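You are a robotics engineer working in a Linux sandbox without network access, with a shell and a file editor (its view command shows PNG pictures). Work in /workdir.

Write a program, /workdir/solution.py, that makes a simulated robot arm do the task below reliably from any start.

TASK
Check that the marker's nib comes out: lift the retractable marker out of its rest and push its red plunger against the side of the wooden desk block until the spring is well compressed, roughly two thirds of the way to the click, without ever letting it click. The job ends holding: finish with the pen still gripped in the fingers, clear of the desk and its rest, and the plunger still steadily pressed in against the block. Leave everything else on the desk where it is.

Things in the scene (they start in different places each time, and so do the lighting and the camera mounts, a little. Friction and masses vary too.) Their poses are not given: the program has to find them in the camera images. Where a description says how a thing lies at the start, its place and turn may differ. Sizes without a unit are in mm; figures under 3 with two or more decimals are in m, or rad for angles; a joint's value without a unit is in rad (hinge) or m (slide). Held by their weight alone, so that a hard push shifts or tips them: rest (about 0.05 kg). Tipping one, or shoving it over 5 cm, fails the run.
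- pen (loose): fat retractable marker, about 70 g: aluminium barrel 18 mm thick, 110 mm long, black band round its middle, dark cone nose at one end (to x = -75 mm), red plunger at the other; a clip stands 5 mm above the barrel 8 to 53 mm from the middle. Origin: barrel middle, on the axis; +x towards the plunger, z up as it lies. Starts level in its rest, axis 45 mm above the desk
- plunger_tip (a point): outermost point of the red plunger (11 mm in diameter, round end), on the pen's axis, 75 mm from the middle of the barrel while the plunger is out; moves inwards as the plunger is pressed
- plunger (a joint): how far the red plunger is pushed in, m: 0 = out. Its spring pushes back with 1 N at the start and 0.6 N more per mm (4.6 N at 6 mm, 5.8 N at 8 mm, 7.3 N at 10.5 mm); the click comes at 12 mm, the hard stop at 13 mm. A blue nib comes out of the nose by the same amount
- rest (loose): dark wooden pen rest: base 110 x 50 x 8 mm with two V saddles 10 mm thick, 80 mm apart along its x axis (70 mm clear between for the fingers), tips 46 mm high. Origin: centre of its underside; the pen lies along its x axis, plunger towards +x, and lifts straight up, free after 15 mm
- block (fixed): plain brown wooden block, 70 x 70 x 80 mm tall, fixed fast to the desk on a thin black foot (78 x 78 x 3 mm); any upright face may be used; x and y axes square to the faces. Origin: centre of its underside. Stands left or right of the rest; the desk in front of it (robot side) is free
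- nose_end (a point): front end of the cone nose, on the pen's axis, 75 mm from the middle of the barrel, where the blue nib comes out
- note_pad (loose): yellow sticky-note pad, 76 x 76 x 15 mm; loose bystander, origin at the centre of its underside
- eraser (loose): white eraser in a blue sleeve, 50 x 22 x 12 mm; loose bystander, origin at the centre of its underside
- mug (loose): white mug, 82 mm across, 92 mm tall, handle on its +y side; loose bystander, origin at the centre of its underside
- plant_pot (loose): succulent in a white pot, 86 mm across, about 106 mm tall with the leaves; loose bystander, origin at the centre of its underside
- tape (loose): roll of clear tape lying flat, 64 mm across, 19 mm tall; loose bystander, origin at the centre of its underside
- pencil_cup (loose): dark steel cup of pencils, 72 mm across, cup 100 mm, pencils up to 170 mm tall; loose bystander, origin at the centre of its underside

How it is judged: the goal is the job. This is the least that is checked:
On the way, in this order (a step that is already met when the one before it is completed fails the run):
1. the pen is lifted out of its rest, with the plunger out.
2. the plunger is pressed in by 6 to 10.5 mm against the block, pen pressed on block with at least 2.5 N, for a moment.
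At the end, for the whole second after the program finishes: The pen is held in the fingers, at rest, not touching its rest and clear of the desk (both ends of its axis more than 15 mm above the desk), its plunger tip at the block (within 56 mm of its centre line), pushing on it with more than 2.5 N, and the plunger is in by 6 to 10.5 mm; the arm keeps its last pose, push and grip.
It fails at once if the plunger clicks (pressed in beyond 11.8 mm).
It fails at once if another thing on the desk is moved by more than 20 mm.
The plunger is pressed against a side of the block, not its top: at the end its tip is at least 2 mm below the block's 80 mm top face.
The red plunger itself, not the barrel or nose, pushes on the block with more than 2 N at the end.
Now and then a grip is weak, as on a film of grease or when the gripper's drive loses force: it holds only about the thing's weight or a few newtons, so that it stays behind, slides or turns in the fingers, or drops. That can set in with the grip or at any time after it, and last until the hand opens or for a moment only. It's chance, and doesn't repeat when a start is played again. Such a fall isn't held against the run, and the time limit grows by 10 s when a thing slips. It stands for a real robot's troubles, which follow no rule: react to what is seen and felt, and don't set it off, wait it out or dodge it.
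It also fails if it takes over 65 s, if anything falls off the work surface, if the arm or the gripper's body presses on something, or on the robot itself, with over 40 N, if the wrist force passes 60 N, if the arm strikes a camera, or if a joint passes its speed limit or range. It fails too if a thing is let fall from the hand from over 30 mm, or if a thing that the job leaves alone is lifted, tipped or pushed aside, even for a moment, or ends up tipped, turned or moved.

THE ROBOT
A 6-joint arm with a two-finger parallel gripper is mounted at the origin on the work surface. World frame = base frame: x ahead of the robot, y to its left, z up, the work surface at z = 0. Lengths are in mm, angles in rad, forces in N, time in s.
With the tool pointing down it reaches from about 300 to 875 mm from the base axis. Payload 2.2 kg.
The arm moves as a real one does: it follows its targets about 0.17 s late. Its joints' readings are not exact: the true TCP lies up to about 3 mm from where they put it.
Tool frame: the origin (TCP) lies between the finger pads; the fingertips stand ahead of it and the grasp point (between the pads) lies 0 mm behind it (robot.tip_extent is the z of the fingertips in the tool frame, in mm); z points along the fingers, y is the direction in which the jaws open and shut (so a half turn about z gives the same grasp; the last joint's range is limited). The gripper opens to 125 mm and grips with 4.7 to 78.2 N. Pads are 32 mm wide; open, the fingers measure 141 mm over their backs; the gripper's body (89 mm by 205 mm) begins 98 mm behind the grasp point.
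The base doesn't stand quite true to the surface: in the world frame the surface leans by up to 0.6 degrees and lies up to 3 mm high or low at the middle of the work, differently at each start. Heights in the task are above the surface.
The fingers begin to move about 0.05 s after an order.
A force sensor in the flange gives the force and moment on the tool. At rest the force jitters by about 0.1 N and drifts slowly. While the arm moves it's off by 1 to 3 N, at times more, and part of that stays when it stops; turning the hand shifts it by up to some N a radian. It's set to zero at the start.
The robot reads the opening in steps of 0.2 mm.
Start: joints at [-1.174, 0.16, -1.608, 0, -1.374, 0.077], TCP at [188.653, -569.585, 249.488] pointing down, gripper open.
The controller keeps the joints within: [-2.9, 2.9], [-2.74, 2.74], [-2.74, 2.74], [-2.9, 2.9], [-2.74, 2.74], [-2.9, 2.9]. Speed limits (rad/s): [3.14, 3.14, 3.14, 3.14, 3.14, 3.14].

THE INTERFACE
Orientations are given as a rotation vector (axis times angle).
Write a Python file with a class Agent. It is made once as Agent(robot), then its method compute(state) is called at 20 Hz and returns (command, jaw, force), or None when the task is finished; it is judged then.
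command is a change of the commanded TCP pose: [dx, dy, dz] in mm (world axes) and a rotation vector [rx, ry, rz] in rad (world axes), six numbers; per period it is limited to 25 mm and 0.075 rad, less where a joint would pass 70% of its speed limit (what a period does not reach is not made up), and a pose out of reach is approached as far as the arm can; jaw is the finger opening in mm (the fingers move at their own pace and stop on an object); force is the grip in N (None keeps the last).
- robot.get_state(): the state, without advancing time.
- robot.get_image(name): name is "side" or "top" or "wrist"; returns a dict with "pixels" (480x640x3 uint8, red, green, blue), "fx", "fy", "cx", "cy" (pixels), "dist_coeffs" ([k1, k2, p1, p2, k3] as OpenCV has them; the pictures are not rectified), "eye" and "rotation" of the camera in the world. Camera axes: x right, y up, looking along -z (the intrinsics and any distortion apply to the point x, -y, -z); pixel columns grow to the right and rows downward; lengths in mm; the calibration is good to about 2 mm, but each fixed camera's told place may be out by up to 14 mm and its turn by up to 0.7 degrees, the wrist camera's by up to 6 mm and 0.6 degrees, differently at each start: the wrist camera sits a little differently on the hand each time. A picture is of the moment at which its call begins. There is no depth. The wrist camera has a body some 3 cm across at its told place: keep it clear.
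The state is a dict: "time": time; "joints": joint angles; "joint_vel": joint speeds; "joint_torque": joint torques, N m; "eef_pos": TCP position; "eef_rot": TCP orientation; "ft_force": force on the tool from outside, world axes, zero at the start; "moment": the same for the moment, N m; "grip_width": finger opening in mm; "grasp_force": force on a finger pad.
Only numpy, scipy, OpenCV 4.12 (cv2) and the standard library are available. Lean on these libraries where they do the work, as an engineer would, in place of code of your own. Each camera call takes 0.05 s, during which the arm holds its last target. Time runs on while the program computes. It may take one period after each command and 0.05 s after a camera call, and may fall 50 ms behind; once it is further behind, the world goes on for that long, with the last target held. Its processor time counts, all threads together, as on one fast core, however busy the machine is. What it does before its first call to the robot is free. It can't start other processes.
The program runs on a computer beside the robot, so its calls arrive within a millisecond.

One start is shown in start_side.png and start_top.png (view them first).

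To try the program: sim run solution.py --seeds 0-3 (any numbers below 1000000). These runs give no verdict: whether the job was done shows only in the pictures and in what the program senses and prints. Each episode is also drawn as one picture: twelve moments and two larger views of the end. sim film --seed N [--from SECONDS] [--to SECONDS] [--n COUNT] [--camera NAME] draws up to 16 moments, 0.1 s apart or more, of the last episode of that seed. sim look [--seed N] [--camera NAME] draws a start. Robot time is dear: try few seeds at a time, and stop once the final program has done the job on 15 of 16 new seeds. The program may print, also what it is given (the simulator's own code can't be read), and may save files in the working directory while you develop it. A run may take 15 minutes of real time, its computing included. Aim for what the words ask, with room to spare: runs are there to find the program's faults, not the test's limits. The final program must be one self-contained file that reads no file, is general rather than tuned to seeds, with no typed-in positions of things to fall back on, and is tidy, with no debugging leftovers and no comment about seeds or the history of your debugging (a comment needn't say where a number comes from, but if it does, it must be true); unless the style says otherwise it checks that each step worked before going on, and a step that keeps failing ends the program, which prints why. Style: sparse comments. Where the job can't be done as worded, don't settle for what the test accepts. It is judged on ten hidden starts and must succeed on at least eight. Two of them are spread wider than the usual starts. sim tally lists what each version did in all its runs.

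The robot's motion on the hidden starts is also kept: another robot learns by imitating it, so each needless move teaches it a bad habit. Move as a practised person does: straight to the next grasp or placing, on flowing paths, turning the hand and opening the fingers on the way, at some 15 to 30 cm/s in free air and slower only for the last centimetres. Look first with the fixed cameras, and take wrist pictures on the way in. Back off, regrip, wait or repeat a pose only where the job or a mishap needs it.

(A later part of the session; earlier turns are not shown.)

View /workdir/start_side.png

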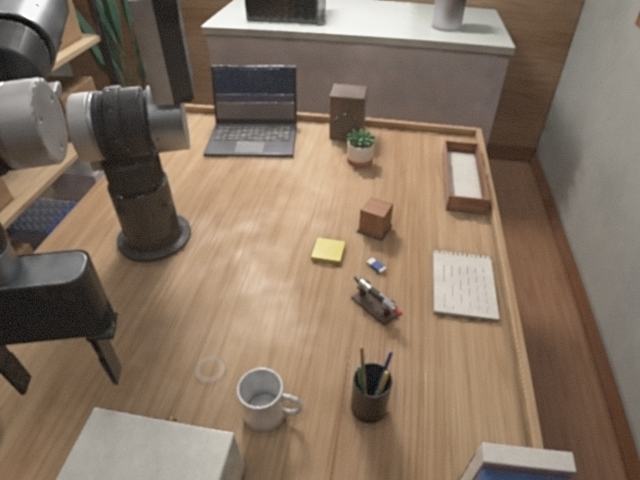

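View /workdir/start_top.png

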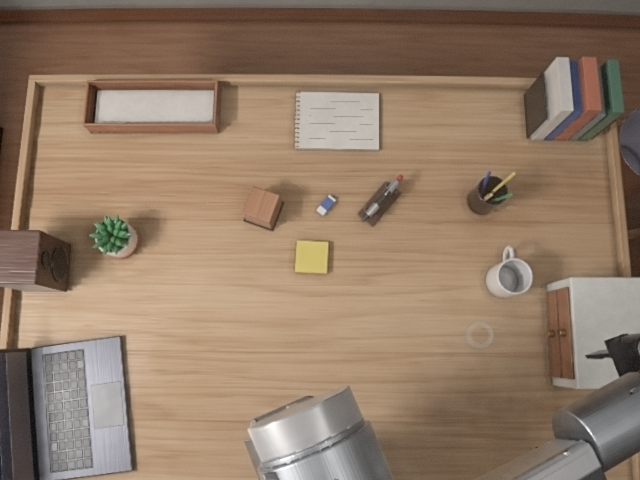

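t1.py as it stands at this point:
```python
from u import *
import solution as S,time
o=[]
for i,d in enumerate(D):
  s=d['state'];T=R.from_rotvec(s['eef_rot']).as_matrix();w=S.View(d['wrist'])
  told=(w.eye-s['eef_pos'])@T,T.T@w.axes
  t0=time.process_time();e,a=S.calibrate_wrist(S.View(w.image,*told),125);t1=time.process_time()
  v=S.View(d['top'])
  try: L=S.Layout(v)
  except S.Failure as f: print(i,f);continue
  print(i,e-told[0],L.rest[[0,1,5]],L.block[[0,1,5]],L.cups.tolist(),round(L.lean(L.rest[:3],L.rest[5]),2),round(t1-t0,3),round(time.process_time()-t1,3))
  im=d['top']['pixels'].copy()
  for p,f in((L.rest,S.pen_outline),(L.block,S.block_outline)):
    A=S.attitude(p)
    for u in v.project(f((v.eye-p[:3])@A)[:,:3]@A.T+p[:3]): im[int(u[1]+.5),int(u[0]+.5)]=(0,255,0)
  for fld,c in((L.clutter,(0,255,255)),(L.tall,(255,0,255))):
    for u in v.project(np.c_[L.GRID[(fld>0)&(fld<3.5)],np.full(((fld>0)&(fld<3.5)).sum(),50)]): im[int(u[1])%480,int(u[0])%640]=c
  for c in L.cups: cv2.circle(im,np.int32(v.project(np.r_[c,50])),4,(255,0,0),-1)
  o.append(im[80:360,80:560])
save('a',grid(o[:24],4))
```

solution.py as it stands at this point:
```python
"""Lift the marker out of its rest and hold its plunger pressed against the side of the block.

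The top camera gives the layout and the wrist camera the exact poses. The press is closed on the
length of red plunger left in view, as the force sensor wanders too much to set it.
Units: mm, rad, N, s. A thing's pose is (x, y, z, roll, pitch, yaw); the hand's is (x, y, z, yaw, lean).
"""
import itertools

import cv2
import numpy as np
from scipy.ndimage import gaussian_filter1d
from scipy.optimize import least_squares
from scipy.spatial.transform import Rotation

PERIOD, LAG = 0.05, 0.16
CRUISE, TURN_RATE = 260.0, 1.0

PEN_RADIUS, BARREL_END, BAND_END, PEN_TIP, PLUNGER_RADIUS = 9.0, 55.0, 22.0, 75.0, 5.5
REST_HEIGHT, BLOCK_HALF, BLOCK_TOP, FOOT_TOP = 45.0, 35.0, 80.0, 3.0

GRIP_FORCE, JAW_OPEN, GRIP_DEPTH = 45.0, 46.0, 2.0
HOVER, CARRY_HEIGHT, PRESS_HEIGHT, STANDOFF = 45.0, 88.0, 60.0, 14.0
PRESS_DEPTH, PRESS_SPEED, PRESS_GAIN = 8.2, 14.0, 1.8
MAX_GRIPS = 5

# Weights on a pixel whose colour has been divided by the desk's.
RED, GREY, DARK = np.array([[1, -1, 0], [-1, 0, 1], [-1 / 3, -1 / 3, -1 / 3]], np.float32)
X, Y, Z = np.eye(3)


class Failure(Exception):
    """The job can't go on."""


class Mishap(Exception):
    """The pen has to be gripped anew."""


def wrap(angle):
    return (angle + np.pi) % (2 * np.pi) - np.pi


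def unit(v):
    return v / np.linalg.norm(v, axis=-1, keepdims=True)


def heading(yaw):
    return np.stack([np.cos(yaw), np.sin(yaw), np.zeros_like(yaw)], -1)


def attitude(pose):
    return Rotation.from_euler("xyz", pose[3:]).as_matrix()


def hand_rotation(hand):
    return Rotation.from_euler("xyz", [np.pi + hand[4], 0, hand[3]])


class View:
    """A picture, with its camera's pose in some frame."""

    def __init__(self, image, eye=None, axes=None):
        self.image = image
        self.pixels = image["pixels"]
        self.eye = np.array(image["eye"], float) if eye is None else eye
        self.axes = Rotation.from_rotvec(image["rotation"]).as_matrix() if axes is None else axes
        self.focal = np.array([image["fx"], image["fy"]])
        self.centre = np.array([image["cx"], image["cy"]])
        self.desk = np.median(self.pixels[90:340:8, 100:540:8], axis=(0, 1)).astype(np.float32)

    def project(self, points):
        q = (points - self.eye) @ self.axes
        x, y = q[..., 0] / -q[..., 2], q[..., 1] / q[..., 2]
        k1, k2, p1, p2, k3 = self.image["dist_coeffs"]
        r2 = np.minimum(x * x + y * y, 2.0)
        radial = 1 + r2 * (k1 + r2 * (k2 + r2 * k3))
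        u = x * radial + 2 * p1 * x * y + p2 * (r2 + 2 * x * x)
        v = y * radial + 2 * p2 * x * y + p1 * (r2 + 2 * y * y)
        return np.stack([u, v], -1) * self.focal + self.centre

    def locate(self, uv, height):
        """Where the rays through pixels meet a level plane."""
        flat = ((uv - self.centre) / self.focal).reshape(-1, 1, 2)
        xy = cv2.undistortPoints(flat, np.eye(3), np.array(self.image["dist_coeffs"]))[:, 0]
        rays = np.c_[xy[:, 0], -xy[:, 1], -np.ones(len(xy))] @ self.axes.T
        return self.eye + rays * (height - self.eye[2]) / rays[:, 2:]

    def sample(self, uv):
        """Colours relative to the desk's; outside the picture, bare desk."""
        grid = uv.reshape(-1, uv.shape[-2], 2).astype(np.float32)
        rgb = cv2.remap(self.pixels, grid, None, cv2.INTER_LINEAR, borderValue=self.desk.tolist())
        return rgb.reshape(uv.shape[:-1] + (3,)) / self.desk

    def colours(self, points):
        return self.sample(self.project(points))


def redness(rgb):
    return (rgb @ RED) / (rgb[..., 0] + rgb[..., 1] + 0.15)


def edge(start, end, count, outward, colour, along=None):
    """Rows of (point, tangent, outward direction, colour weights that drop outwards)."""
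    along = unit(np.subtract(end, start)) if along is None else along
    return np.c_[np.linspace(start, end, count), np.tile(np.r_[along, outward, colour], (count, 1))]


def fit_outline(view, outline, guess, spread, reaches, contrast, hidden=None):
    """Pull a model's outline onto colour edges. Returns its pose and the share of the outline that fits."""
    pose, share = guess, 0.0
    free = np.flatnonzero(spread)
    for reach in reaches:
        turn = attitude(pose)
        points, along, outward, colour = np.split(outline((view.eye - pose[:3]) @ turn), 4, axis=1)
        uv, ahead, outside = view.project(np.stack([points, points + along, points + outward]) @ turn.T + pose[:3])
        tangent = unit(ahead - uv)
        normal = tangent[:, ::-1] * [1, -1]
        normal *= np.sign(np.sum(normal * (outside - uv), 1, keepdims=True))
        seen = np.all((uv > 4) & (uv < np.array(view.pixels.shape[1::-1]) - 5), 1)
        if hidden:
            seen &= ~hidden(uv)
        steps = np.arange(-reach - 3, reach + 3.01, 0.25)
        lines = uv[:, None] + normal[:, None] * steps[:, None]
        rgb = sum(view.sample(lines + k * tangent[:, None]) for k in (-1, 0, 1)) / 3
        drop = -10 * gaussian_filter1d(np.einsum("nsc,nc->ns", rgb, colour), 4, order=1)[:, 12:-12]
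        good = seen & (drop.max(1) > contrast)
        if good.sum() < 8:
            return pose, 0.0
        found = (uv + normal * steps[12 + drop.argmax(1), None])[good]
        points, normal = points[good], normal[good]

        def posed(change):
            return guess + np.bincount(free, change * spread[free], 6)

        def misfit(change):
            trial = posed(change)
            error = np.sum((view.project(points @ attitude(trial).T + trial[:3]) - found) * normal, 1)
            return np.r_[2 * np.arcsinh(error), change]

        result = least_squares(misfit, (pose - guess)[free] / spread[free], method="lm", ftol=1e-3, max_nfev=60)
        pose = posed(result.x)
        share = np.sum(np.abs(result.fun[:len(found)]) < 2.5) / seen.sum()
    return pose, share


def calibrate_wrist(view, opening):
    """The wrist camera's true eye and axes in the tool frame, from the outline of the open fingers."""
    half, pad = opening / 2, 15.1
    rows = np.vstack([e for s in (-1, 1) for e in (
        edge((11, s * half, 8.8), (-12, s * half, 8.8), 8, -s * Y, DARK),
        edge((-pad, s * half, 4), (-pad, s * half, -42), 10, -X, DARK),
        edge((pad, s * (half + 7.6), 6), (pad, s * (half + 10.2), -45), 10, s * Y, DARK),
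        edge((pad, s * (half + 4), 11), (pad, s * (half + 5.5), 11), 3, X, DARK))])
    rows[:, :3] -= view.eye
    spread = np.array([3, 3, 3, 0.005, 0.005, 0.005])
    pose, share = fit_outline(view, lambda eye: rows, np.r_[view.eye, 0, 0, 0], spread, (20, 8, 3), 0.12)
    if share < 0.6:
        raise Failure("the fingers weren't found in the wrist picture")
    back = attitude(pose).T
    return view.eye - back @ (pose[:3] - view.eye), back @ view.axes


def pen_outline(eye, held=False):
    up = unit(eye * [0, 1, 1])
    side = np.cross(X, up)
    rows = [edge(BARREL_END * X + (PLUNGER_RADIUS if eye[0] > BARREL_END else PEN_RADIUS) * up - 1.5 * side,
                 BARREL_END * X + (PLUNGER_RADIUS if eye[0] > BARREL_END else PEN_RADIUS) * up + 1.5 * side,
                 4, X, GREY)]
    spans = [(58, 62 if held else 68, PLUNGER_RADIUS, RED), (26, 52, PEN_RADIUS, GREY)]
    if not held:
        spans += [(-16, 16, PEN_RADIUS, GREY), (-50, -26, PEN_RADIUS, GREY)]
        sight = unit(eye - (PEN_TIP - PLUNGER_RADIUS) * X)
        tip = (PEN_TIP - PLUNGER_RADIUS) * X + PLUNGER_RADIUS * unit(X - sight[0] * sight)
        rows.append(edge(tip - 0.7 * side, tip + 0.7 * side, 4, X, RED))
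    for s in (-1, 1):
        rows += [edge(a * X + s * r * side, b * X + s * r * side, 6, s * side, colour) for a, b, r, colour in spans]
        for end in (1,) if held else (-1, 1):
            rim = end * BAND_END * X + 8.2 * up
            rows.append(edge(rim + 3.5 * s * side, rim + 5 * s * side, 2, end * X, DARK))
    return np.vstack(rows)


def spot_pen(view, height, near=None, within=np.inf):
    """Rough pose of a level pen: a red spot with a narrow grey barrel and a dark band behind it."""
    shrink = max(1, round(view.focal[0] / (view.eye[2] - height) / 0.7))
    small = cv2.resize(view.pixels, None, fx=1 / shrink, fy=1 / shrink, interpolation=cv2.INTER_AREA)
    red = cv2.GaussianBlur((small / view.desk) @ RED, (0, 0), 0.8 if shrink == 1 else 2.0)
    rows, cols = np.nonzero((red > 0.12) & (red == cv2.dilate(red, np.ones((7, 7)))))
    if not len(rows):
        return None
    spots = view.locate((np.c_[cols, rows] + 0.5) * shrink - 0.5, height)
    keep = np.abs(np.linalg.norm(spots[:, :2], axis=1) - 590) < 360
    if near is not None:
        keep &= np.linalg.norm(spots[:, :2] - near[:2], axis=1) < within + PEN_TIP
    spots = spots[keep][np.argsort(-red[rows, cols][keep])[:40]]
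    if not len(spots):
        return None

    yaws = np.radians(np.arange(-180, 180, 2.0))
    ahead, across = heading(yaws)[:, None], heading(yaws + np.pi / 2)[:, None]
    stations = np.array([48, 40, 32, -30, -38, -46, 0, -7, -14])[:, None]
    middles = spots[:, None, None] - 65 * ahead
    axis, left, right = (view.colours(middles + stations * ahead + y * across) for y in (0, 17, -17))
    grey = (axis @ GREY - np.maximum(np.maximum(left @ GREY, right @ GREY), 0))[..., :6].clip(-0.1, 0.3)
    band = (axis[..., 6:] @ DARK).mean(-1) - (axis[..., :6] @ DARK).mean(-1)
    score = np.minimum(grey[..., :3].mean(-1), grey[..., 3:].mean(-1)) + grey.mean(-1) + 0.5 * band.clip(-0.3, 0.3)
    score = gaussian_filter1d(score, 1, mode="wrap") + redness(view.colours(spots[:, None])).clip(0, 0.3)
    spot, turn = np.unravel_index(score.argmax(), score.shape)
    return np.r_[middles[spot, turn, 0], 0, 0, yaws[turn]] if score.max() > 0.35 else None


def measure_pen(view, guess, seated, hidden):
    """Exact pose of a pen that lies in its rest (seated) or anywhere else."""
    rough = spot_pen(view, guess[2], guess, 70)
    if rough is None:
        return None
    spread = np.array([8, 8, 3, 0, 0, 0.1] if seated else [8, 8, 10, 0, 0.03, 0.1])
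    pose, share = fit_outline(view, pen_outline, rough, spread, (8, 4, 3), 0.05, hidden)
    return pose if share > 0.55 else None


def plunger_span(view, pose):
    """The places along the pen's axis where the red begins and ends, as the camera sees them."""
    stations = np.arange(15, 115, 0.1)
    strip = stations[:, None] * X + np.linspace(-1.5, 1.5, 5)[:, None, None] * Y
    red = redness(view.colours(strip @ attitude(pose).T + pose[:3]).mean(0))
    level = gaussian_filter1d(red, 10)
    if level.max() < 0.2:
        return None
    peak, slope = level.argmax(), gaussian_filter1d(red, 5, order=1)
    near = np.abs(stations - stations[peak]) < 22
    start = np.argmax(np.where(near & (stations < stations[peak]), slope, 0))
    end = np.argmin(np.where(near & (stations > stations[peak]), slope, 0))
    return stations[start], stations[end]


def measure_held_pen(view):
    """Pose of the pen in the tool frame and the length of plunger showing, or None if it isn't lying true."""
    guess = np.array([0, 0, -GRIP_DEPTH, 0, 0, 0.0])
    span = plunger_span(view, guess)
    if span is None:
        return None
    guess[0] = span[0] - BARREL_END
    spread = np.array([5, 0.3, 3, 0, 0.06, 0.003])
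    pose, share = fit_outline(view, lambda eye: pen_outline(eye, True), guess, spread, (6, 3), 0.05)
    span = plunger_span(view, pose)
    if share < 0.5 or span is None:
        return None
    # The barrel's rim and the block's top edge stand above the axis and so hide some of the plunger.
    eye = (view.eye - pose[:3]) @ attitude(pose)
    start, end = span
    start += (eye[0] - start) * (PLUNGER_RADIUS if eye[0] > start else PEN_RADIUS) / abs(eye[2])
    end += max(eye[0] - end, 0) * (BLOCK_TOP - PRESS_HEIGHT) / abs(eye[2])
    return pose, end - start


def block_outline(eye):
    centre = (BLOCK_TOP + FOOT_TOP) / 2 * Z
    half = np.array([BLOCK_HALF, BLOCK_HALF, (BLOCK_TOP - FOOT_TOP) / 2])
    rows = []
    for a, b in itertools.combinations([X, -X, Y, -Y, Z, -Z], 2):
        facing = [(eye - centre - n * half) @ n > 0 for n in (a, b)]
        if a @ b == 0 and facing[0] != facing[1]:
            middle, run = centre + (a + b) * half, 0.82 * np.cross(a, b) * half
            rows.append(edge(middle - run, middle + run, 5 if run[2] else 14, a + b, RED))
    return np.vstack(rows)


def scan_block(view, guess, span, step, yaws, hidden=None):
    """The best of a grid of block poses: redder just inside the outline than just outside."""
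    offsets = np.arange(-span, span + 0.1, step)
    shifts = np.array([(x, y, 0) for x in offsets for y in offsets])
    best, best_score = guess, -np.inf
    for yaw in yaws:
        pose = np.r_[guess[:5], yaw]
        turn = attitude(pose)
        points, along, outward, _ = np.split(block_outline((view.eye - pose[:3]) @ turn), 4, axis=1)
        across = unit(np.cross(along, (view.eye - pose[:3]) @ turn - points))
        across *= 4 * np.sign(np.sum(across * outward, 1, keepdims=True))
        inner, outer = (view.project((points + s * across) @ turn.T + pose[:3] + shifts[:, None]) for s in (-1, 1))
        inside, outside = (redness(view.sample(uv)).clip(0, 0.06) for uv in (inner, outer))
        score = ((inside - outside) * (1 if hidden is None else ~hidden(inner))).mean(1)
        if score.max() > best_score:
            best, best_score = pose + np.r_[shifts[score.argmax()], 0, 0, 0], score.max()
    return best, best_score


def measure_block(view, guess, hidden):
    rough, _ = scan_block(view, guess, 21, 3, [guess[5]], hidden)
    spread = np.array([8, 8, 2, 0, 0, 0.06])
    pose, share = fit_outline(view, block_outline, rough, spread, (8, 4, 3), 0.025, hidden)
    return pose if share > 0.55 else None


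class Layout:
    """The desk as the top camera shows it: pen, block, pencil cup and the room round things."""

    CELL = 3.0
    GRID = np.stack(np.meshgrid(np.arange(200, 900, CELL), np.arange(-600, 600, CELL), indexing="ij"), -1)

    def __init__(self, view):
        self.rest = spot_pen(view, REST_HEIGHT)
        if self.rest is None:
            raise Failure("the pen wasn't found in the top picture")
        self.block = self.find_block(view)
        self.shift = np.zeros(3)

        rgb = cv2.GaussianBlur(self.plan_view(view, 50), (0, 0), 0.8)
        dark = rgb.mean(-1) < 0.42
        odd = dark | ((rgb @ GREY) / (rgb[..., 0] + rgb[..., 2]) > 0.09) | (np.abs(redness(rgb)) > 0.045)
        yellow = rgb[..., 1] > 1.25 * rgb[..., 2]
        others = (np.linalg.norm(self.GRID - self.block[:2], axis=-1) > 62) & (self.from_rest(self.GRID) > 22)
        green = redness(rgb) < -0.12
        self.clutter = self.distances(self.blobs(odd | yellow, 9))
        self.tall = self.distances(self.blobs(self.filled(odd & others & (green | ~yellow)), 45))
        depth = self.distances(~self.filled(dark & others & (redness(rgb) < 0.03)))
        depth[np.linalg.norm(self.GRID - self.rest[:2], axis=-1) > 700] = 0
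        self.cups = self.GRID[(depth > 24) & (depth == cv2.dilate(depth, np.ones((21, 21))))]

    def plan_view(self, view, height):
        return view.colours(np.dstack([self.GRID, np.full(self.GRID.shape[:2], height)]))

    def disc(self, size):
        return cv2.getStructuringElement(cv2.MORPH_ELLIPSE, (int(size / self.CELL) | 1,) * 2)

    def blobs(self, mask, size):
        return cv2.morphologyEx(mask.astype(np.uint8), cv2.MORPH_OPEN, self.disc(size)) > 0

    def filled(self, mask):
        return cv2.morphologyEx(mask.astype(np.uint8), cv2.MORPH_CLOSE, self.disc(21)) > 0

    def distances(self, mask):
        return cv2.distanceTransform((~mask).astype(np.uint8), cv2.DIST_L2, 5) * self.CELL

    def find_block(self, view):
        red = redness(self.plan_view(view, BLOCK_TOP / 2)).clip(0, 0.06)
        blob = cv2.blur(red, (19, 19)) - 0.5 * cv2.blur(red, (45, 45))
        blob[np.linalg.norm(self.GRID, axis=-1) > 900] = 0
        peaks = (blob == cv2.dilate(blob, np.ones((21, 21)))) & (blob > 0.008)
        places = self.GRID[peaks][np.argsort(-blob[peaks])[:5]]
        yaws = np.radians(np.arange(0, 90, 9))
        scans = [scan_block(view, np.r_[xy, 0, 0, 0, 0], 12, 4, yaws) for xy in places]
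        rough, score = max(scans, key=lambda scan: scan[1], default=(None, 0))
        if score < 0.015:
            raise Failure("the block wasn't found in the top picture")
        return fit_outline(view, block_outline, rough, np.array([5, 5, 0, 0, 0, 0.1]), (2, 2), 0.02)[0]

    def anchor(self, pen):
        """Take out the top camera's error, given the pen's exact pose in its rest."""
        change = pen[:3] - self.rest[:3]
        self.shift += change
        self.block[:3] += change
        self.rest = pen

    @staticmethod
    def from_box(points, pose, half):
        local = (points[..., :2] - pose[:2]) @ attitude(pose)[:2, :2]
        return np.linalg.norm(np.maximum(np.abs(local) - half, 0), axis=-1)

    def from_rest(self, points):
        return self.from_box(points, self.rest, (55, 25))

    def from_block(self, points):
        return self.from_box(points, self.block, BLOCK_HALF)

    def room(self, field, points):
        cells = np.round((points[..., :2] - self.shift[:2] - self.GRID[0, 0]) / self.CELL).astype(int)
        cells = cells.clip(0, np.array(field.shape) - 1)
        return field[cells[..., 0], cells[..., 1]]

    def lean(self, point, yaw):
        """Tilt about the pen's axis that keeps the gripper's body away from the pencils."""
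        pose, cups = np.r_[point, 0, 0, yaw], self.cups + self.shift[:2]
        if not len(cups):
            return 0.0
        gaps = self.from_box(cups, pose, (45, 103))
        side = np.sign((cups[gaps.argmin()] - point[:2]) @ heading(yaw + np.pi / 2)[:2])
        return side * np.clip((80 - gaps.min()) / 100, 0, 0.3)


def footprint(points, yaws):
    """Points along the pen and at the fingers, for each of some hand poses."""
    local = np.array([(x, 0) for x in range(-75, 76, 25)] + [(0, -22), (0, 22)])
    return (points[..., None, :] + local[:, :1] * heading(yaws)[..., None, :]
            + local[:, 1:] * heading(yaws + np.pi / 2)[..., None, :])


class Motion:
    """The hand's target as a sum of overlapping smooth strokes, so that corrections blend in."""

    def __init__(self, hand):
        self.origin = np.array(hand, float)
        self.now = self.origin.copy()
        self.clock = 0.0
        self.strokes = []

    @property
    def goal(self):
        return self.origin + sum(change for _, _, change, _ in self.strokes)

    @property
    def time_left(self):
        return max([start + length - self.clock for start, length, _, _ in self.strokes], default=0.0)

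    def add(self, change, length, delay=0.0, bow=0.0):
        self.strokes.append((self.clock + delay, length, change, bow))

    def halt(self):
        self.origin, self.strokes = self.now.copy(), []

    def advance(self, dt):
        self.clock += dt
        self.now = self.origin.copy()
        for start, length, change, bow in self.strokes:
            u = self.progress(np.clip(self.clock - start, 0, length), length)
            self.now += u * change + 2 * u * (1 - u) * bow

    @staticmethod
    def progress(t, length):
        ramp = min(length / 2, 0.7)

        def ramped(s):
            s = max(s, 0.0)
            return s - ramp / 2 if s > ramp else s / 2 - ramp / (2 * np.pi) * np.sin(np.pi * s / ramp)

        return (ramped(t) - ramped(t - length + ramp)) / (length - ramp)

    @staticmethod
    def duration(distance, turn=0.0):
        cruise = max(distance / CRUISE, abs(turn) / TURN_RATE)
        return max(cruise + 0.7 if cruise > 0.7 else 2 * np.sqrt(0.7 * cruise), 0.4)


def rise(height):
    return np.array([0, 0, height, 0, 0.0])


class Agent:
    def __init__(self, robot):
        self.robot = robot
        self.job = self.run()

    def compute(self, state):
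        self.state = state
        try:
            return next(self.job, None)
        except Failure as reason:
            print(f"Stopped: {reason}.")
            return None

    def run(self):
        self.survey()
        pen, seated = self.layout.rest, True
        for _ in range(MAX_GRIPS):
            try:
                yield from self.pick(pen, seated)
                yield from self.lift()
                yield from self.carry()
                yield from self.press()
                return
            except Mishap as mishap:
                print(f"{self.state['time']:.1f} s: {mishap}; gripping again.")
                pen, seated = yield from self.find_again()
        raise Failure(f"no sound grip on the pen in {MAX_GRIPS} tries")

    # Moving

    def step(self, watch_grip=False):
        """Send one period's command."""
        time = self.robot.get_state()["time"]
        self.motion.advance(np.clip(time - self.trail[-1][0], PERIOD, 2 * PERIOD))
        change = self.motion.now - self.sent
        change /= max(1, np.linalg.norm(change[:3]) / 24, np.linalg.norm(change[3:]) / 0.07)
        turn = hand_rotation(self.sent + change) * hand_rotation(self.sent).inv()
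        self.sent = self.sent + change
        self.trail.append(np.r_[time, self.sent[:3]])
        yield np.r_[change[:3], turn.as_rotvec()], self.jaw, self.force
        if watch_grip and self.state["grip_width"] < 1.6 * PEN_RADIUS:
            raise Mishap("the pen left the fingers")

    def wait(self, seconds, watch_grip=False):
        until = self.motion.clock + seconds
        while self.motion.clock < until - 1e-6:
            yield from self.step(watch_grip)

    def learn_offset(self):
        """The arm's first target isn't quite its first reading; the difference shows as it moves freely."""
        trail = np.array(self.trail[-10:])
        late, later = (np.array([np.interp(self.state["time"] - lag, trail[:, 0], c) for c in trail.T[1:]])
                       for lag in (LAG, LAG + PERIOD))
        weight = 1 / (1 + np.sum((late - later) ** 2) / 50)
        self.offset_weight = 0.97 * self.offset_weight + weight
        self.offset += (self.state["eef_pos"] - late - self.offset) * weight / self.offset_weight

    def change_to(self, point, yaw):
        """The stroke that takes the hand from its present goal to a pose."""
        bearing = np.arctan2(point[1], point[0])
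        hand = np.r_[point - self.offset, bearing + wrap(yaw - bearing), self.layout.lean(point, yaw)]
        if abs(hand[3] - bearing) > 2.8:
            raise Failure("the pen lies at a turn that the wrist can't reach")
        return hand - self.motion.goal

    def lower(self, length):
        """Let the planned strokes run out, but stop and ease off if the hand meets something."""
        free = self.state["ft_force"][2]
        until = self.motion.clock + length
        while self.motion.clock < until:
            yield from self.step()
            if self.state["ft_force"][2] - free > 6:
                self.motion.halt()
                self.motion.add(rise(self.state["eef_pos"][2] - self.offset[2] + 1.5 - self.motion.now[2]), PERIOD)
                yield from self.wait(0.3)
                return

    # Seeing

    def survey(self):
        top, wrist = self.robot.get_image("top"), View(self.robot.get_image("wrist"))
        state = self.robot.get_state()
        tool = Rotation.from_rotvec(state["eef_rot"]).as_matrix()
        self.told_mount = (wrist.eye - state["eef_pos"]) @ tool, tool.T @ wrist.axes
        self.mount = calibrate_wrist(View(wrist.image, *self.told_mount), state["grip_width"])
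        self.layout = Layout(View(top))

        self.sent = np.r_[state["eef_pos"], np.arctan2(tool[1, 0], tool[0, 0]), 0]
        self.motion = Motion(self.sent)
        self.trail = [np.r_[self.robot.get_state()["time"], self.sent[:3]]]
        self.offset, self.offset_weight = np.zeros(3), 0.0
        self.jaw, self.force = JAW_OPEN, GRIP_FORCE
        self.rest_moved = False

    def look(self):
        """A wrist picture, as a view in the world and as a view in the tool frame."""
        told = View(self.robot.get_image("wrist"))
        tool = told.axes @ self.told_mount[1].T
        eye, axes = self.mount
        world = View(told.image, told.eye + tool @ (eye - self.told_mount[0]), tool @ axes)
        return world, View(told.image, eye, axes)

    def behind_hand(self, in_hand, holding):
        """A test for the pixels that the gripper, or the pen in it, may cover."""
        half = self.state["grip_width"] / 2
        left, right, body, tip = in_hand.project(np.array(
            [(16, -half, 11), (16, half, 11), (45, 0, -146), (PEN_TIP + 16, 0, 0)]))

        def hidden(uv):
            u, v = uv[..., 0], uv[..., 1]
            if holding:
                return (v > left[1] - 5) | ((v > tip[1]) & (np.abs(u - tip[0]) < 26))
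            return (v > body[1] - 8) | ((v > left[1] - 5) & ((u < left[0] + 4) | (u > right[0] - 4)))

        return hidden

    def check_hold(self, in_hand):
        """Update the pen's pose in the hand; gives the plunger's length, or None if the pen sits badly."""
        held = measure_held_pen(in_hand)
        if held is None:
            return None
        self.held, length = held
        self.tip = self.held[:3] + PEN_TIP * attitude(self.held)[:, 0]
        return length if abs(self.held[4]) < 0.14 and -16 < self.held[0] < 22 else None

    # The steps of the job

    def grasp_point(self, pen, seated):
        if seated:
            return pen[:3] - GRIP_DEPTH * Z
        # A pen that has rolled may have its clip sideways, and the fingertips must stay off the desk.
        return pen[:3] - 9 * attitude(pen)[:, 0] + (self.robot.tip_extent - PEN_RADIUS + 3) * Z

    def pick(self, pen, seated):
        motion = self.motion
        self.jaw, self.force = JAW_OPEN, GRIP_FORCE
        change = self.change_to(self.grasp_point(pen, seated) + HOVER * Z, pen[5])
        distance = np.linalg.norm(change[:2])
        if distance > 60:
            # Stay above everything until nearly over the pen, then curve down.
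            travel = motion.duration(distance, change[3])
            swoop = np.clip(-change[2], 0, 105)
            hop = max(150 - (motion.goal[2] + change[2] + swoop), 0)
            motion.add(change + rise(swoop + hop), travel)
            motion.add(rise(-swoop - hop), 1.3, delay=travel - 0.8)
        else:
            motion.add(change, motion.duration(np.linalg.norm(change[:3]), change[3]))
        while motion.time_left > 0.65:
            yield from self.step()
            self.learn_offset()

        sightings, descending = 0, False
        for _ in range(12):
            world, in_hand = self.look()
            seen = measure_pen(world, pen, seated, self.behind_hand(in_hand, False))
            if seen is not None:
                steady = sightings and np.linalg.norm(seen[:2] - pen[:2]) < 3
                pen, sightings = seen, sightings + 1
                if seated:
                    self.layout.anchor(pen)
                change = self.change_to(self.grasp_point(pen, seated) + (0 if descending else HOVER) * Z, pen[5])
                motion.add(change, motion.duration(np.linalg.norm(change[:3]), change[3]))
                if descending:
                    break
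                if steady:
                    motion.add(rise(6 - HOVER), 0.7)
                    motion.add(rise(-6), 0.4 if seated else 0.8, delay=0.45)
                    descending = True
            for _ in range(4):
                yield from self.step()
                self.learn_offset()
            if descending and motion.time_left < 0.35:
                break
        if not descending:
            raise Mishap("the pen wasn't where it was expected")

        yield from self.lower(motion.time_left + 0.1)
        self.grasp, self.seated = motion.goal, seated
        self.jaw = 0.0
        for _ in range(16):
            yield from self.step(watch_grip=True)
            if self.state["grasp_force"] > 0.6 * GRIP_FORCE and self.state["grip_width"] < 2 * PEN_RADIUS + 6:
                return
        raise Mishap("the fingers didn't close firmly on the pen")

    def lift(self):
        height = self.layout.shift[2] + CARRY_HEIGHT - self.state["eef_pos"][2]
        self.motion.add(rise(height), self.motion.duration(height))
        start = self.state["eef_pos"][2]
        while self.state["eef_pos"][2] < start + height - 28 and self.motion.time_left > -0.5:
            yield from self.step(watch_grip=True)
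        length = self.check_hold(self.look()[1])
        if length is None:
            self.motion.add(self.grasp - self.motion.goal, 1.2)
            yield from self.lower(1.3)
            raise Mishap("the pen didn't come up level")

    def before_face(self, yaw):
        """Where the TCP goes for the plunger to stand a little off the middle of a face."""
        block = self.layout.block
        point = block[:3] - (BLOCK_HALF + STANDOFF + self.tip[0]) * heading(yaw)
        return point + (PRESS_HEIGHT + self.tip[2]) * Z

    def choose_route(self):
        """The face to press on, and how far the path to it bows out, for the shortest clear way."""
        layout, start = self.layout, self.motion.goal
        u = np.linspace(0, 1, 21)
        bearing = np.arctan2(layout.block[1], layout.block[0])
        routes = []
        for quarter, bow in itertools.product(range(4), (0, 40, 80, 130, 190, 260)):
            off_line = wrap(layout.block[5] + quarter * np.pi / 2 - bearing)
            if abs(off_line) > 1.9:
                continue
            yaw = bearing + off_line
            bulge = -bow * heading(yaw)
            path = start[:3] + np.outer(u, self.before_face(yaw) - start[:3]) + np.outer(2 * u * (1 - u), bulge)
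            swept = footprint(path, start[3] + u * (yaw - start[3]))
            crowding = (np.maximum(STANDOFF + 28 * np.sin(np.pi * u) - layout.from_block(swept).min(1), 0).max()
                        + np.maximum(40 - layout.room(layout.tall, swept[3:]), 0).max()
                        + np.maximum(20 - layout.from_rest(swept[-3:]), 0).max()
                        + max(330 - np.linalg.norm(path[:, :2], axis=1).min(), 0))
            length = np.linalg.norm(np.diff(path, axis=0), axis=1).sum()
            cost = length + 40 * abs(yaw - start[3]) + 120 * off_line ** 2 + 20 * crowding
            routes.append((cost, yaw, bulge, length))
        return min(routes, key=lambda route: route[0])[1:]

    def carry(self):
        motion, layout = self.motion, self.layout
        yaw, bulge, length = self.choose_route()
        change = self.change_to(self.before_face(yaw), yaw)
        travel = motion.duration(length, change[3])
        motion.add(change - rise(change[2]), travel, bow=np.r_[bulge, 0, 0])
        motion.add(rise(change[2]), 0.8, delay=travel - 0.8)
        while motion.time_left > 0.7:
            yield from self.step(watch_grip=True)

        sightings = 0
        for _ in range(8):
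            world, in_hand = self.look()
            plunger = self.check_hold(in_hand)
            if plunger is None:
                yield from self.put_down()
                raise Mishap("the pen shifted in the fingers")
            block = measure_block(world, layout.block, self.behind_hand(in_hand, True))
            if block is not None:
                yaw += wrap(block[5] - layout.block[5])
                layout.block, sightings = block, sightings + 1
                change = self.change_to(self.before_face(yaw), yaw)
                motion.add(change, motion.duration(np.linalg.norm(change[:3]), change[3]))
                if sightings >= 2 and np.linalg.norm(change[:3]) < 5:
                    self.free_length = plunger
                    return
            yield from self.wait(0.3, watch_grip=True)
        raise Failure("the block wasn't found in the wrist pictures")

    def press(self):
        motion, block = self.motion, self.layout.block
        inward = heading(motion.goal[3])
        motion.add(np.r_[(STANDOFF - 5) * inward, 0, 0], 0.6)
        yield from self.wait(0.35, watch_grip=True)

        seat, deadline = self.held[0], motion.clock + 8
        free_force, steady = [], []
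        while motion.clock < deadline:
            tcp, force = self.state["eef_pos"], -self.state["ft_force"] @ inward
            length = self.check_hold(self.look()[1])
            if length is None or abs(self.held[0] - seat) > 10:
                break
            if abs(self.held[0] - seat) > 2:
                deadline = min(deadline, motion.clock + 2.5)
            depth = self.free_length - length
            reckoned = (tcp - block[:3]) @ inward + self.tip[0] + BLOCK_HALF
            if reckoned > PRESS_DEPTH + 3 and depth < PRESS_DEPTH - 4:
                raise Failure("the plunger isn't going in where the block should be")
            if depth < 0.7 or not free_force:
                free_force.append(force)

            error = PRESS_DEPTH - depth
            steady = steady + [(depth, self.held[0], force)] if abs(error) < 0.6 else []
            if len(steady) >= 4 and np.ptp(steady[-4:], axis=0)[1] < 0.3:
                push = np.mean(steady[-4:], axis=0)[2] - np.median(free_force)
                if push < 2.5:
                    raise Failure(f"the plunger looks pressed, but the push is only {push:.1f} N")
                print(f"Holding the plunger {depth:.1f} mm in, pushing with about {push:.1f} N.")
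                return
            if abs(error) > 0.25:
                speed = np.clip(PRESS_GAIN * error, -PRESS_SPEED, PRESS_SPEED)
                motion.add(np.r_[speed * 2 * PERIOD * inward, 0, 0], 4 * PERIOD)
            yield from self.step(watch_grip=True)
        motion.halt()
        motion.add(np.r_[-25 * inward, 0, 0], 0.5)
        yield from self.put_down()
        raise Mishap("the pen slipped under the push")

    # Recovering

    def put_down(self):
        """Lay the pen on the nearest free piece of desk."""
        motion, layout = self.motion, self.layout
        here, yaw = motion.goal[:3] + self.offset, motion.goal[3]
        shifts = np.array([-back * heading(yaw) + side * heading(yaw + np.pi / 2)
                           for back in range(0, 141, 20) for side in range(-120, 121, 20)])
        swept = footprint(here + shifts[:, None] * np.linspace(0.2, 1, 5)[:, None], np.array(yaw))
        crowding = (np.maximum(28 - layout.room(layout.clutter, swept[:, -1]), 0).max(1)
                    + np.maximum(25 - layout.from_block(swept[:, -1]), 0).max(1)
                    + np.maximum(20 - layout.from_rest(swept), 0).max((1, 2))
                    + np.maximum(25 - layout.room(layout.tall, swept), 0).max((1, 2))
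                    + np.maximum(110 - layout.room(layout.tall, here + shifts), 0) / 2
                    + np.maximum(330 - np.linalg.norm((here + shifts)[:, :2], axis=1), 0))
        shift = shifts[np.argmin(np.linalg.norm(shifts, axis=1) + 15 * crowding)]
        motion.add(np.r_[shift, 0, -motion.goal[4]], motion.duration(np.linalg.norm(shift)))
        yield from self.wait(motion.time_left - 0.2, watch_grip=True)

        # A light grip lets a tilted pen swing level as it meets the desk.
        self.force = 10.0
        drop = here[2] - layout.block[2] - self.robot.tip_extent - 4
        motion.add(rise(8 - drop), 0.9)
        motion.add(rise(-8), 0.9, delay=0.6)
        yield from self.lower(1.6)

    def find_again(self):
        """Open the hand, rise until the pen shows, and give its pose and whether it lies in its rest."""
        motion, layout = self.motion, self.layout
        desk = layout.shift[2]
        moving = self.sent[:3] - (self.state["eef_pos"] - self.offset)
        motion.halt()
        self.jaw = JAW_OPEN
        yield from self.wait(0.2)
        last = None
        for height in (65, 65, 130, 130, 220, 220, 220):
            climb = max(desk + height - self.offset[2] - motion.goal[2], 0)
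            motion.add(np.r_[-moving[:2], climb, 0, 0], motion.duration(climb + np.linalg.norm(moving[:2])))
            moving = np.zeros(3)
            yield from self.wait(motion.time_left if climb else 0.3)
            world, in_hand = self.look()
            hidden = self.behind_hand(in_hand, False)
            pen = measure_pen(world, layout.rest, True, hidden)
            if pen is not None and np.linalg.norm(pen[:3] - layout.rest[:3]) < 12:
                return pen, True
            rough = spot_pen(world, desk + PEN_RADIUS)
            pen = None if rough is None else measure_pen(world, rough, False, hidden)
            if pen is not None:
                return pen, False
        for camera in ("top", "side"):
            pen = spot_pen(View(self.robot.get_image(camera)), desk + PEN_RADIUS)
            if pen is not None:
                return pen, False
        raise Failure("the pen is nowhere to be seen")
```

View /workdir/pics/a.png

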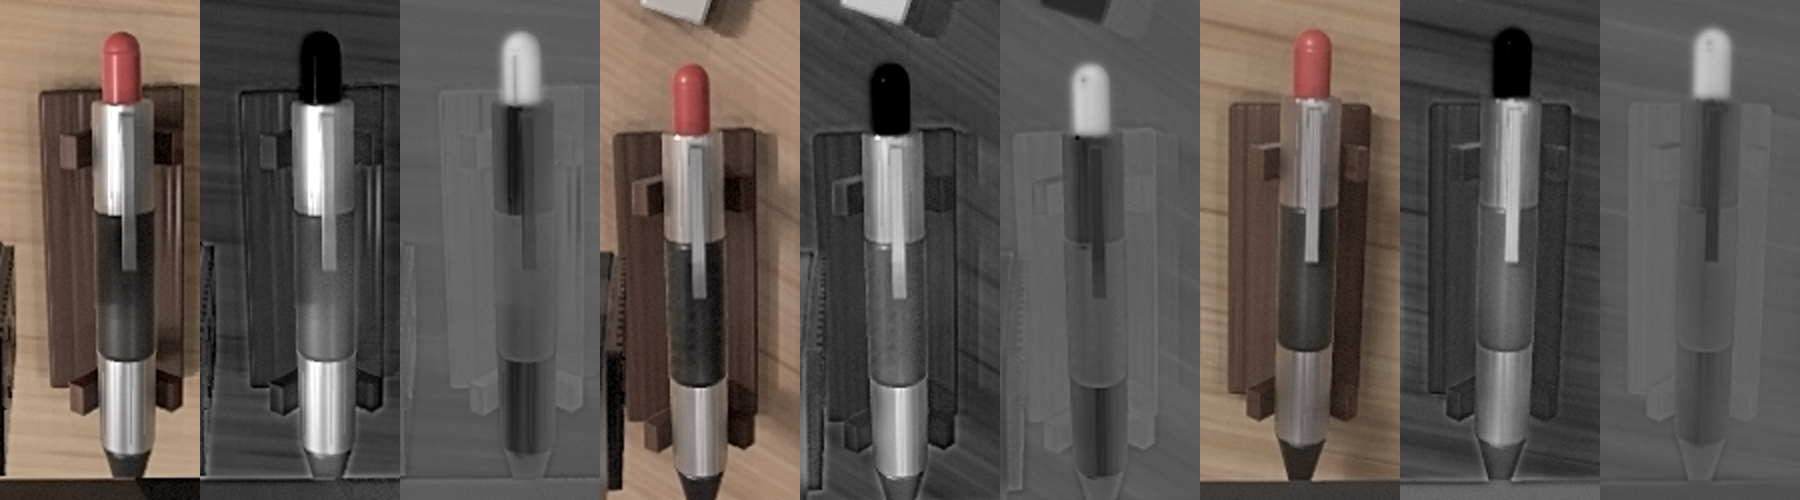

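```bash
cd /workdir; sed -i 's/band = (axis\[..., 6:\] @ DARK).mean(-1) - (axis\[..., :6\] @ DARK).mean(-1)/band = (axis @ DARK)[..., 6:].mean(-1) - (axis @ DARK)[..., :6].mean(-1)/' solution.py; OMP_NUM_THREADS=1 python3 t1.py
```

View /workdir/pics/a.png

```text
0 [ 2.68  3.59 -0.42] [520.44 341.57   0.21] [ 516.01 -275.63    0.45] [[200.0, 591.0], [200.0, 594.0], [200.0, 597.0], [635.0, 525.0], [638.0, 525.0], [638.0, 528.0], [641.0, 525.0], [641.0, 528.0]] 0.0 0.011 0.098
1 [ 3.7  -2.33  0.49] [559.92 -58.6    0.59] [581.74 250.18   0.98] [[605.0, 486.0], [608.0, 486.0], [611.0, 489.0], [674.0, -396.0]] -0.0 0.01 0.096
2 [ 0.01 -0.54  1.35] [560.83 145.44  -0.7 ] [ 633.82 -257.89    0.31] [[446.0, 597.0], [449.0, 597.0], [452.0, 597.0], [455.0, 597.0], [692.0, -462.0]] 0.0 0.009 0.089
3 [ 4.82 -0.94 -2.01] [ 549.37 -274.27   -0.59] [604.39 262.95   0.09] [[518.0, 417.0], [689.0, -399.0], [881.0, -534.0], [884.0, -534.0]] -0.0 0.011 0.093
4 [-1.05 -0.19 -5.68] [ 625.16 -124.69   -0.49] [613.28 150.57   0.  ] [[506.0, 477.0], [644.0, -417.0], [821.0, -531.0]] -0.0 0.012 0.086
5 [-3.6  -1.72 -3.57] [535.66 325.79  -0.7 ] [ 657.69 -234.49    0.17] [[200.0, 489.0], [251.0, 597.0], [539.0, 477.0], [542.0, 474.0]] 0.3 0.011 0.087
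6 [0.27 2.1  0.35] [655.27 133.1    0.1 ] [ 561.2  -230.13    1.45] [[614.0, -444.0]] -0.0 0.01 0.086
7 [ 0.38 -2.04  2.79] [ 592.7  -112.34   -0.17] [498.68 209.65   0.29] [[668.0, -402.0], [881.0, -540.0], [884.0, -540.0]] -0.0 0.01 0.085
8 [1.71 2.06 0.31] [ 656.4  -195.58    0.  ] [545.65 268.52  -0.04] [[653.0, -417.0], [842.0, -546.0], [845.0, -546.0], [848.0, -546.0], [851.0, -546.0], [854.0, -546.0], [857.0, -546.0], [860.0, -546.0], [863.0, -546.0], [866.0, -546.0], [869.0, -546.0], [872.0, -546.0]] -0.0 0.011 0.089
9 [ 1.01 -2.65  0.08] [598.5  223.02   0.24] [ 528.65 -210.27    0.22] [[659.0, -405.0]] -0.0 0.011 0.085
10 [ 4.79 -1.06 -3.43] [ 473.15 -249.85   -0.42] [590.17 142.56   0.97] [[584.0, -429.0]] -0.0 0.01 0.088
11 [ 3.75  2.92 -4.01] [ 571.6  -139.24    0.14] [663.52  81.48   1.04] [[608.0, -426.0], [860.0, -528.0], [863.0, -528.0], [866.0, -528.0]] -0.0 0.011 0.085
12 [-1.39 -0.41  2.37] [508.2  346.9   -0.28] [ 592.52 -170.68    1.44] [[200.0, 597.0]] 0.0 0.01 0.087
13 [ 0.84 -3.1   1.56] [641.44 184.61  -0.66] [ 635.04 -213.03    1.29] [[647.0, -480.0]] -0.0 0.011 0.087
14 [3.2  0.76 1.55] [595.57  69.9    0.66] [ 575.22 -221.79    1.19] [[539.0, 402.0], [677.0, -420.0]] 0.0 0.011 0.096
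15 [ 3.29 -2.22 -0.34] [579.33  85.25   0.35] [ 585.06 -178.03    0.33] [[482.0, 486.0], [602.0, -417.0]] 0.0 0.01 0.091
16 [-1.02  4.79  2.05] [ 612.25 -110.09    0.17] [559.37 175.3    1.06] [[635.0, -390.0]] -0.0 0.012 0.088
17 [-2.89  0.68  2.77] [ 603.9  -178.89    0.31] [626.54 240.24   1.44] [[623.0, -390.0], [818.0, -519.0], [821.0, -519.0], [824.0, -519.0], [827.0, -519.0], [830.0, -519.0], [833.0, -519.0], [836.0, -519.0], [839.0, -519.0], [842.0, -519.0], [845.0, -519.0], [848.0, -519.0], [851.0, -519.0], [854.0, -519.0]] -0.0 0.01 0.089
18 [-0.19 -0.8   0.87] [555.35  65.67   0.17] [ 569.55 -233.69    1.29] [[440.0, 597.0], [635.0, -468.0]] -0.0 0.009 0.082
19 [ 3.61 -1.21  2.48] [505.58 109.21  -0.38] [ 618.9  -233.21    1.47] [[662.0, -390.0], [665.0, -390.0]] -0.0 0.01 0.094
20 [ 2.44  2.52 -1.01] [534.59 153.01   0.17] [527.17 -94.53   1.24] [[656.0, -354.0]] -0.0 0.01 0.09
21 [-1.23  0.19  0.16] [ 531.25 -241.57   -1.05] [619.09 306.82   1.43] [[638.0, -429.0], [878.0, -528.0]] -0.0 0.01 0.092
22 [ 1.73 -0.74  3.05] [ 590.63 -182.38   -0.03] [594.36 260.04   1.08] [[581.0, 450.0], [665.0, -426.0], [848.0, -552.0], [851.0, -552.0], [854.0, -552.0], [857.0, -552.0], [860.0, -552.0], [863.0, -552.0], [866.0, -552.0], [869.0, -552.0], [872.0, -552.0]] -0.0 0.01 0.093
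23 [ 2.71 -0.91 -3.08] [605.68  84.23   0.42] [658.45 -28.72   0.64] [[632.0, -450.0], [833.0, -543.0], [836.0, -543.0], [839.0, -543.0], [842.0, -543.0], [845.0, -543.0], [848.0, -543.0], [851.0, -543.0], [854.0, -543.0], [857.0, -543.0], [860.0, -543.0], [863.0, -543.0], [866.0, -543.0], [869.0, -543.0], [872.0, -543.0]] -0.0 0.011 0.106
```

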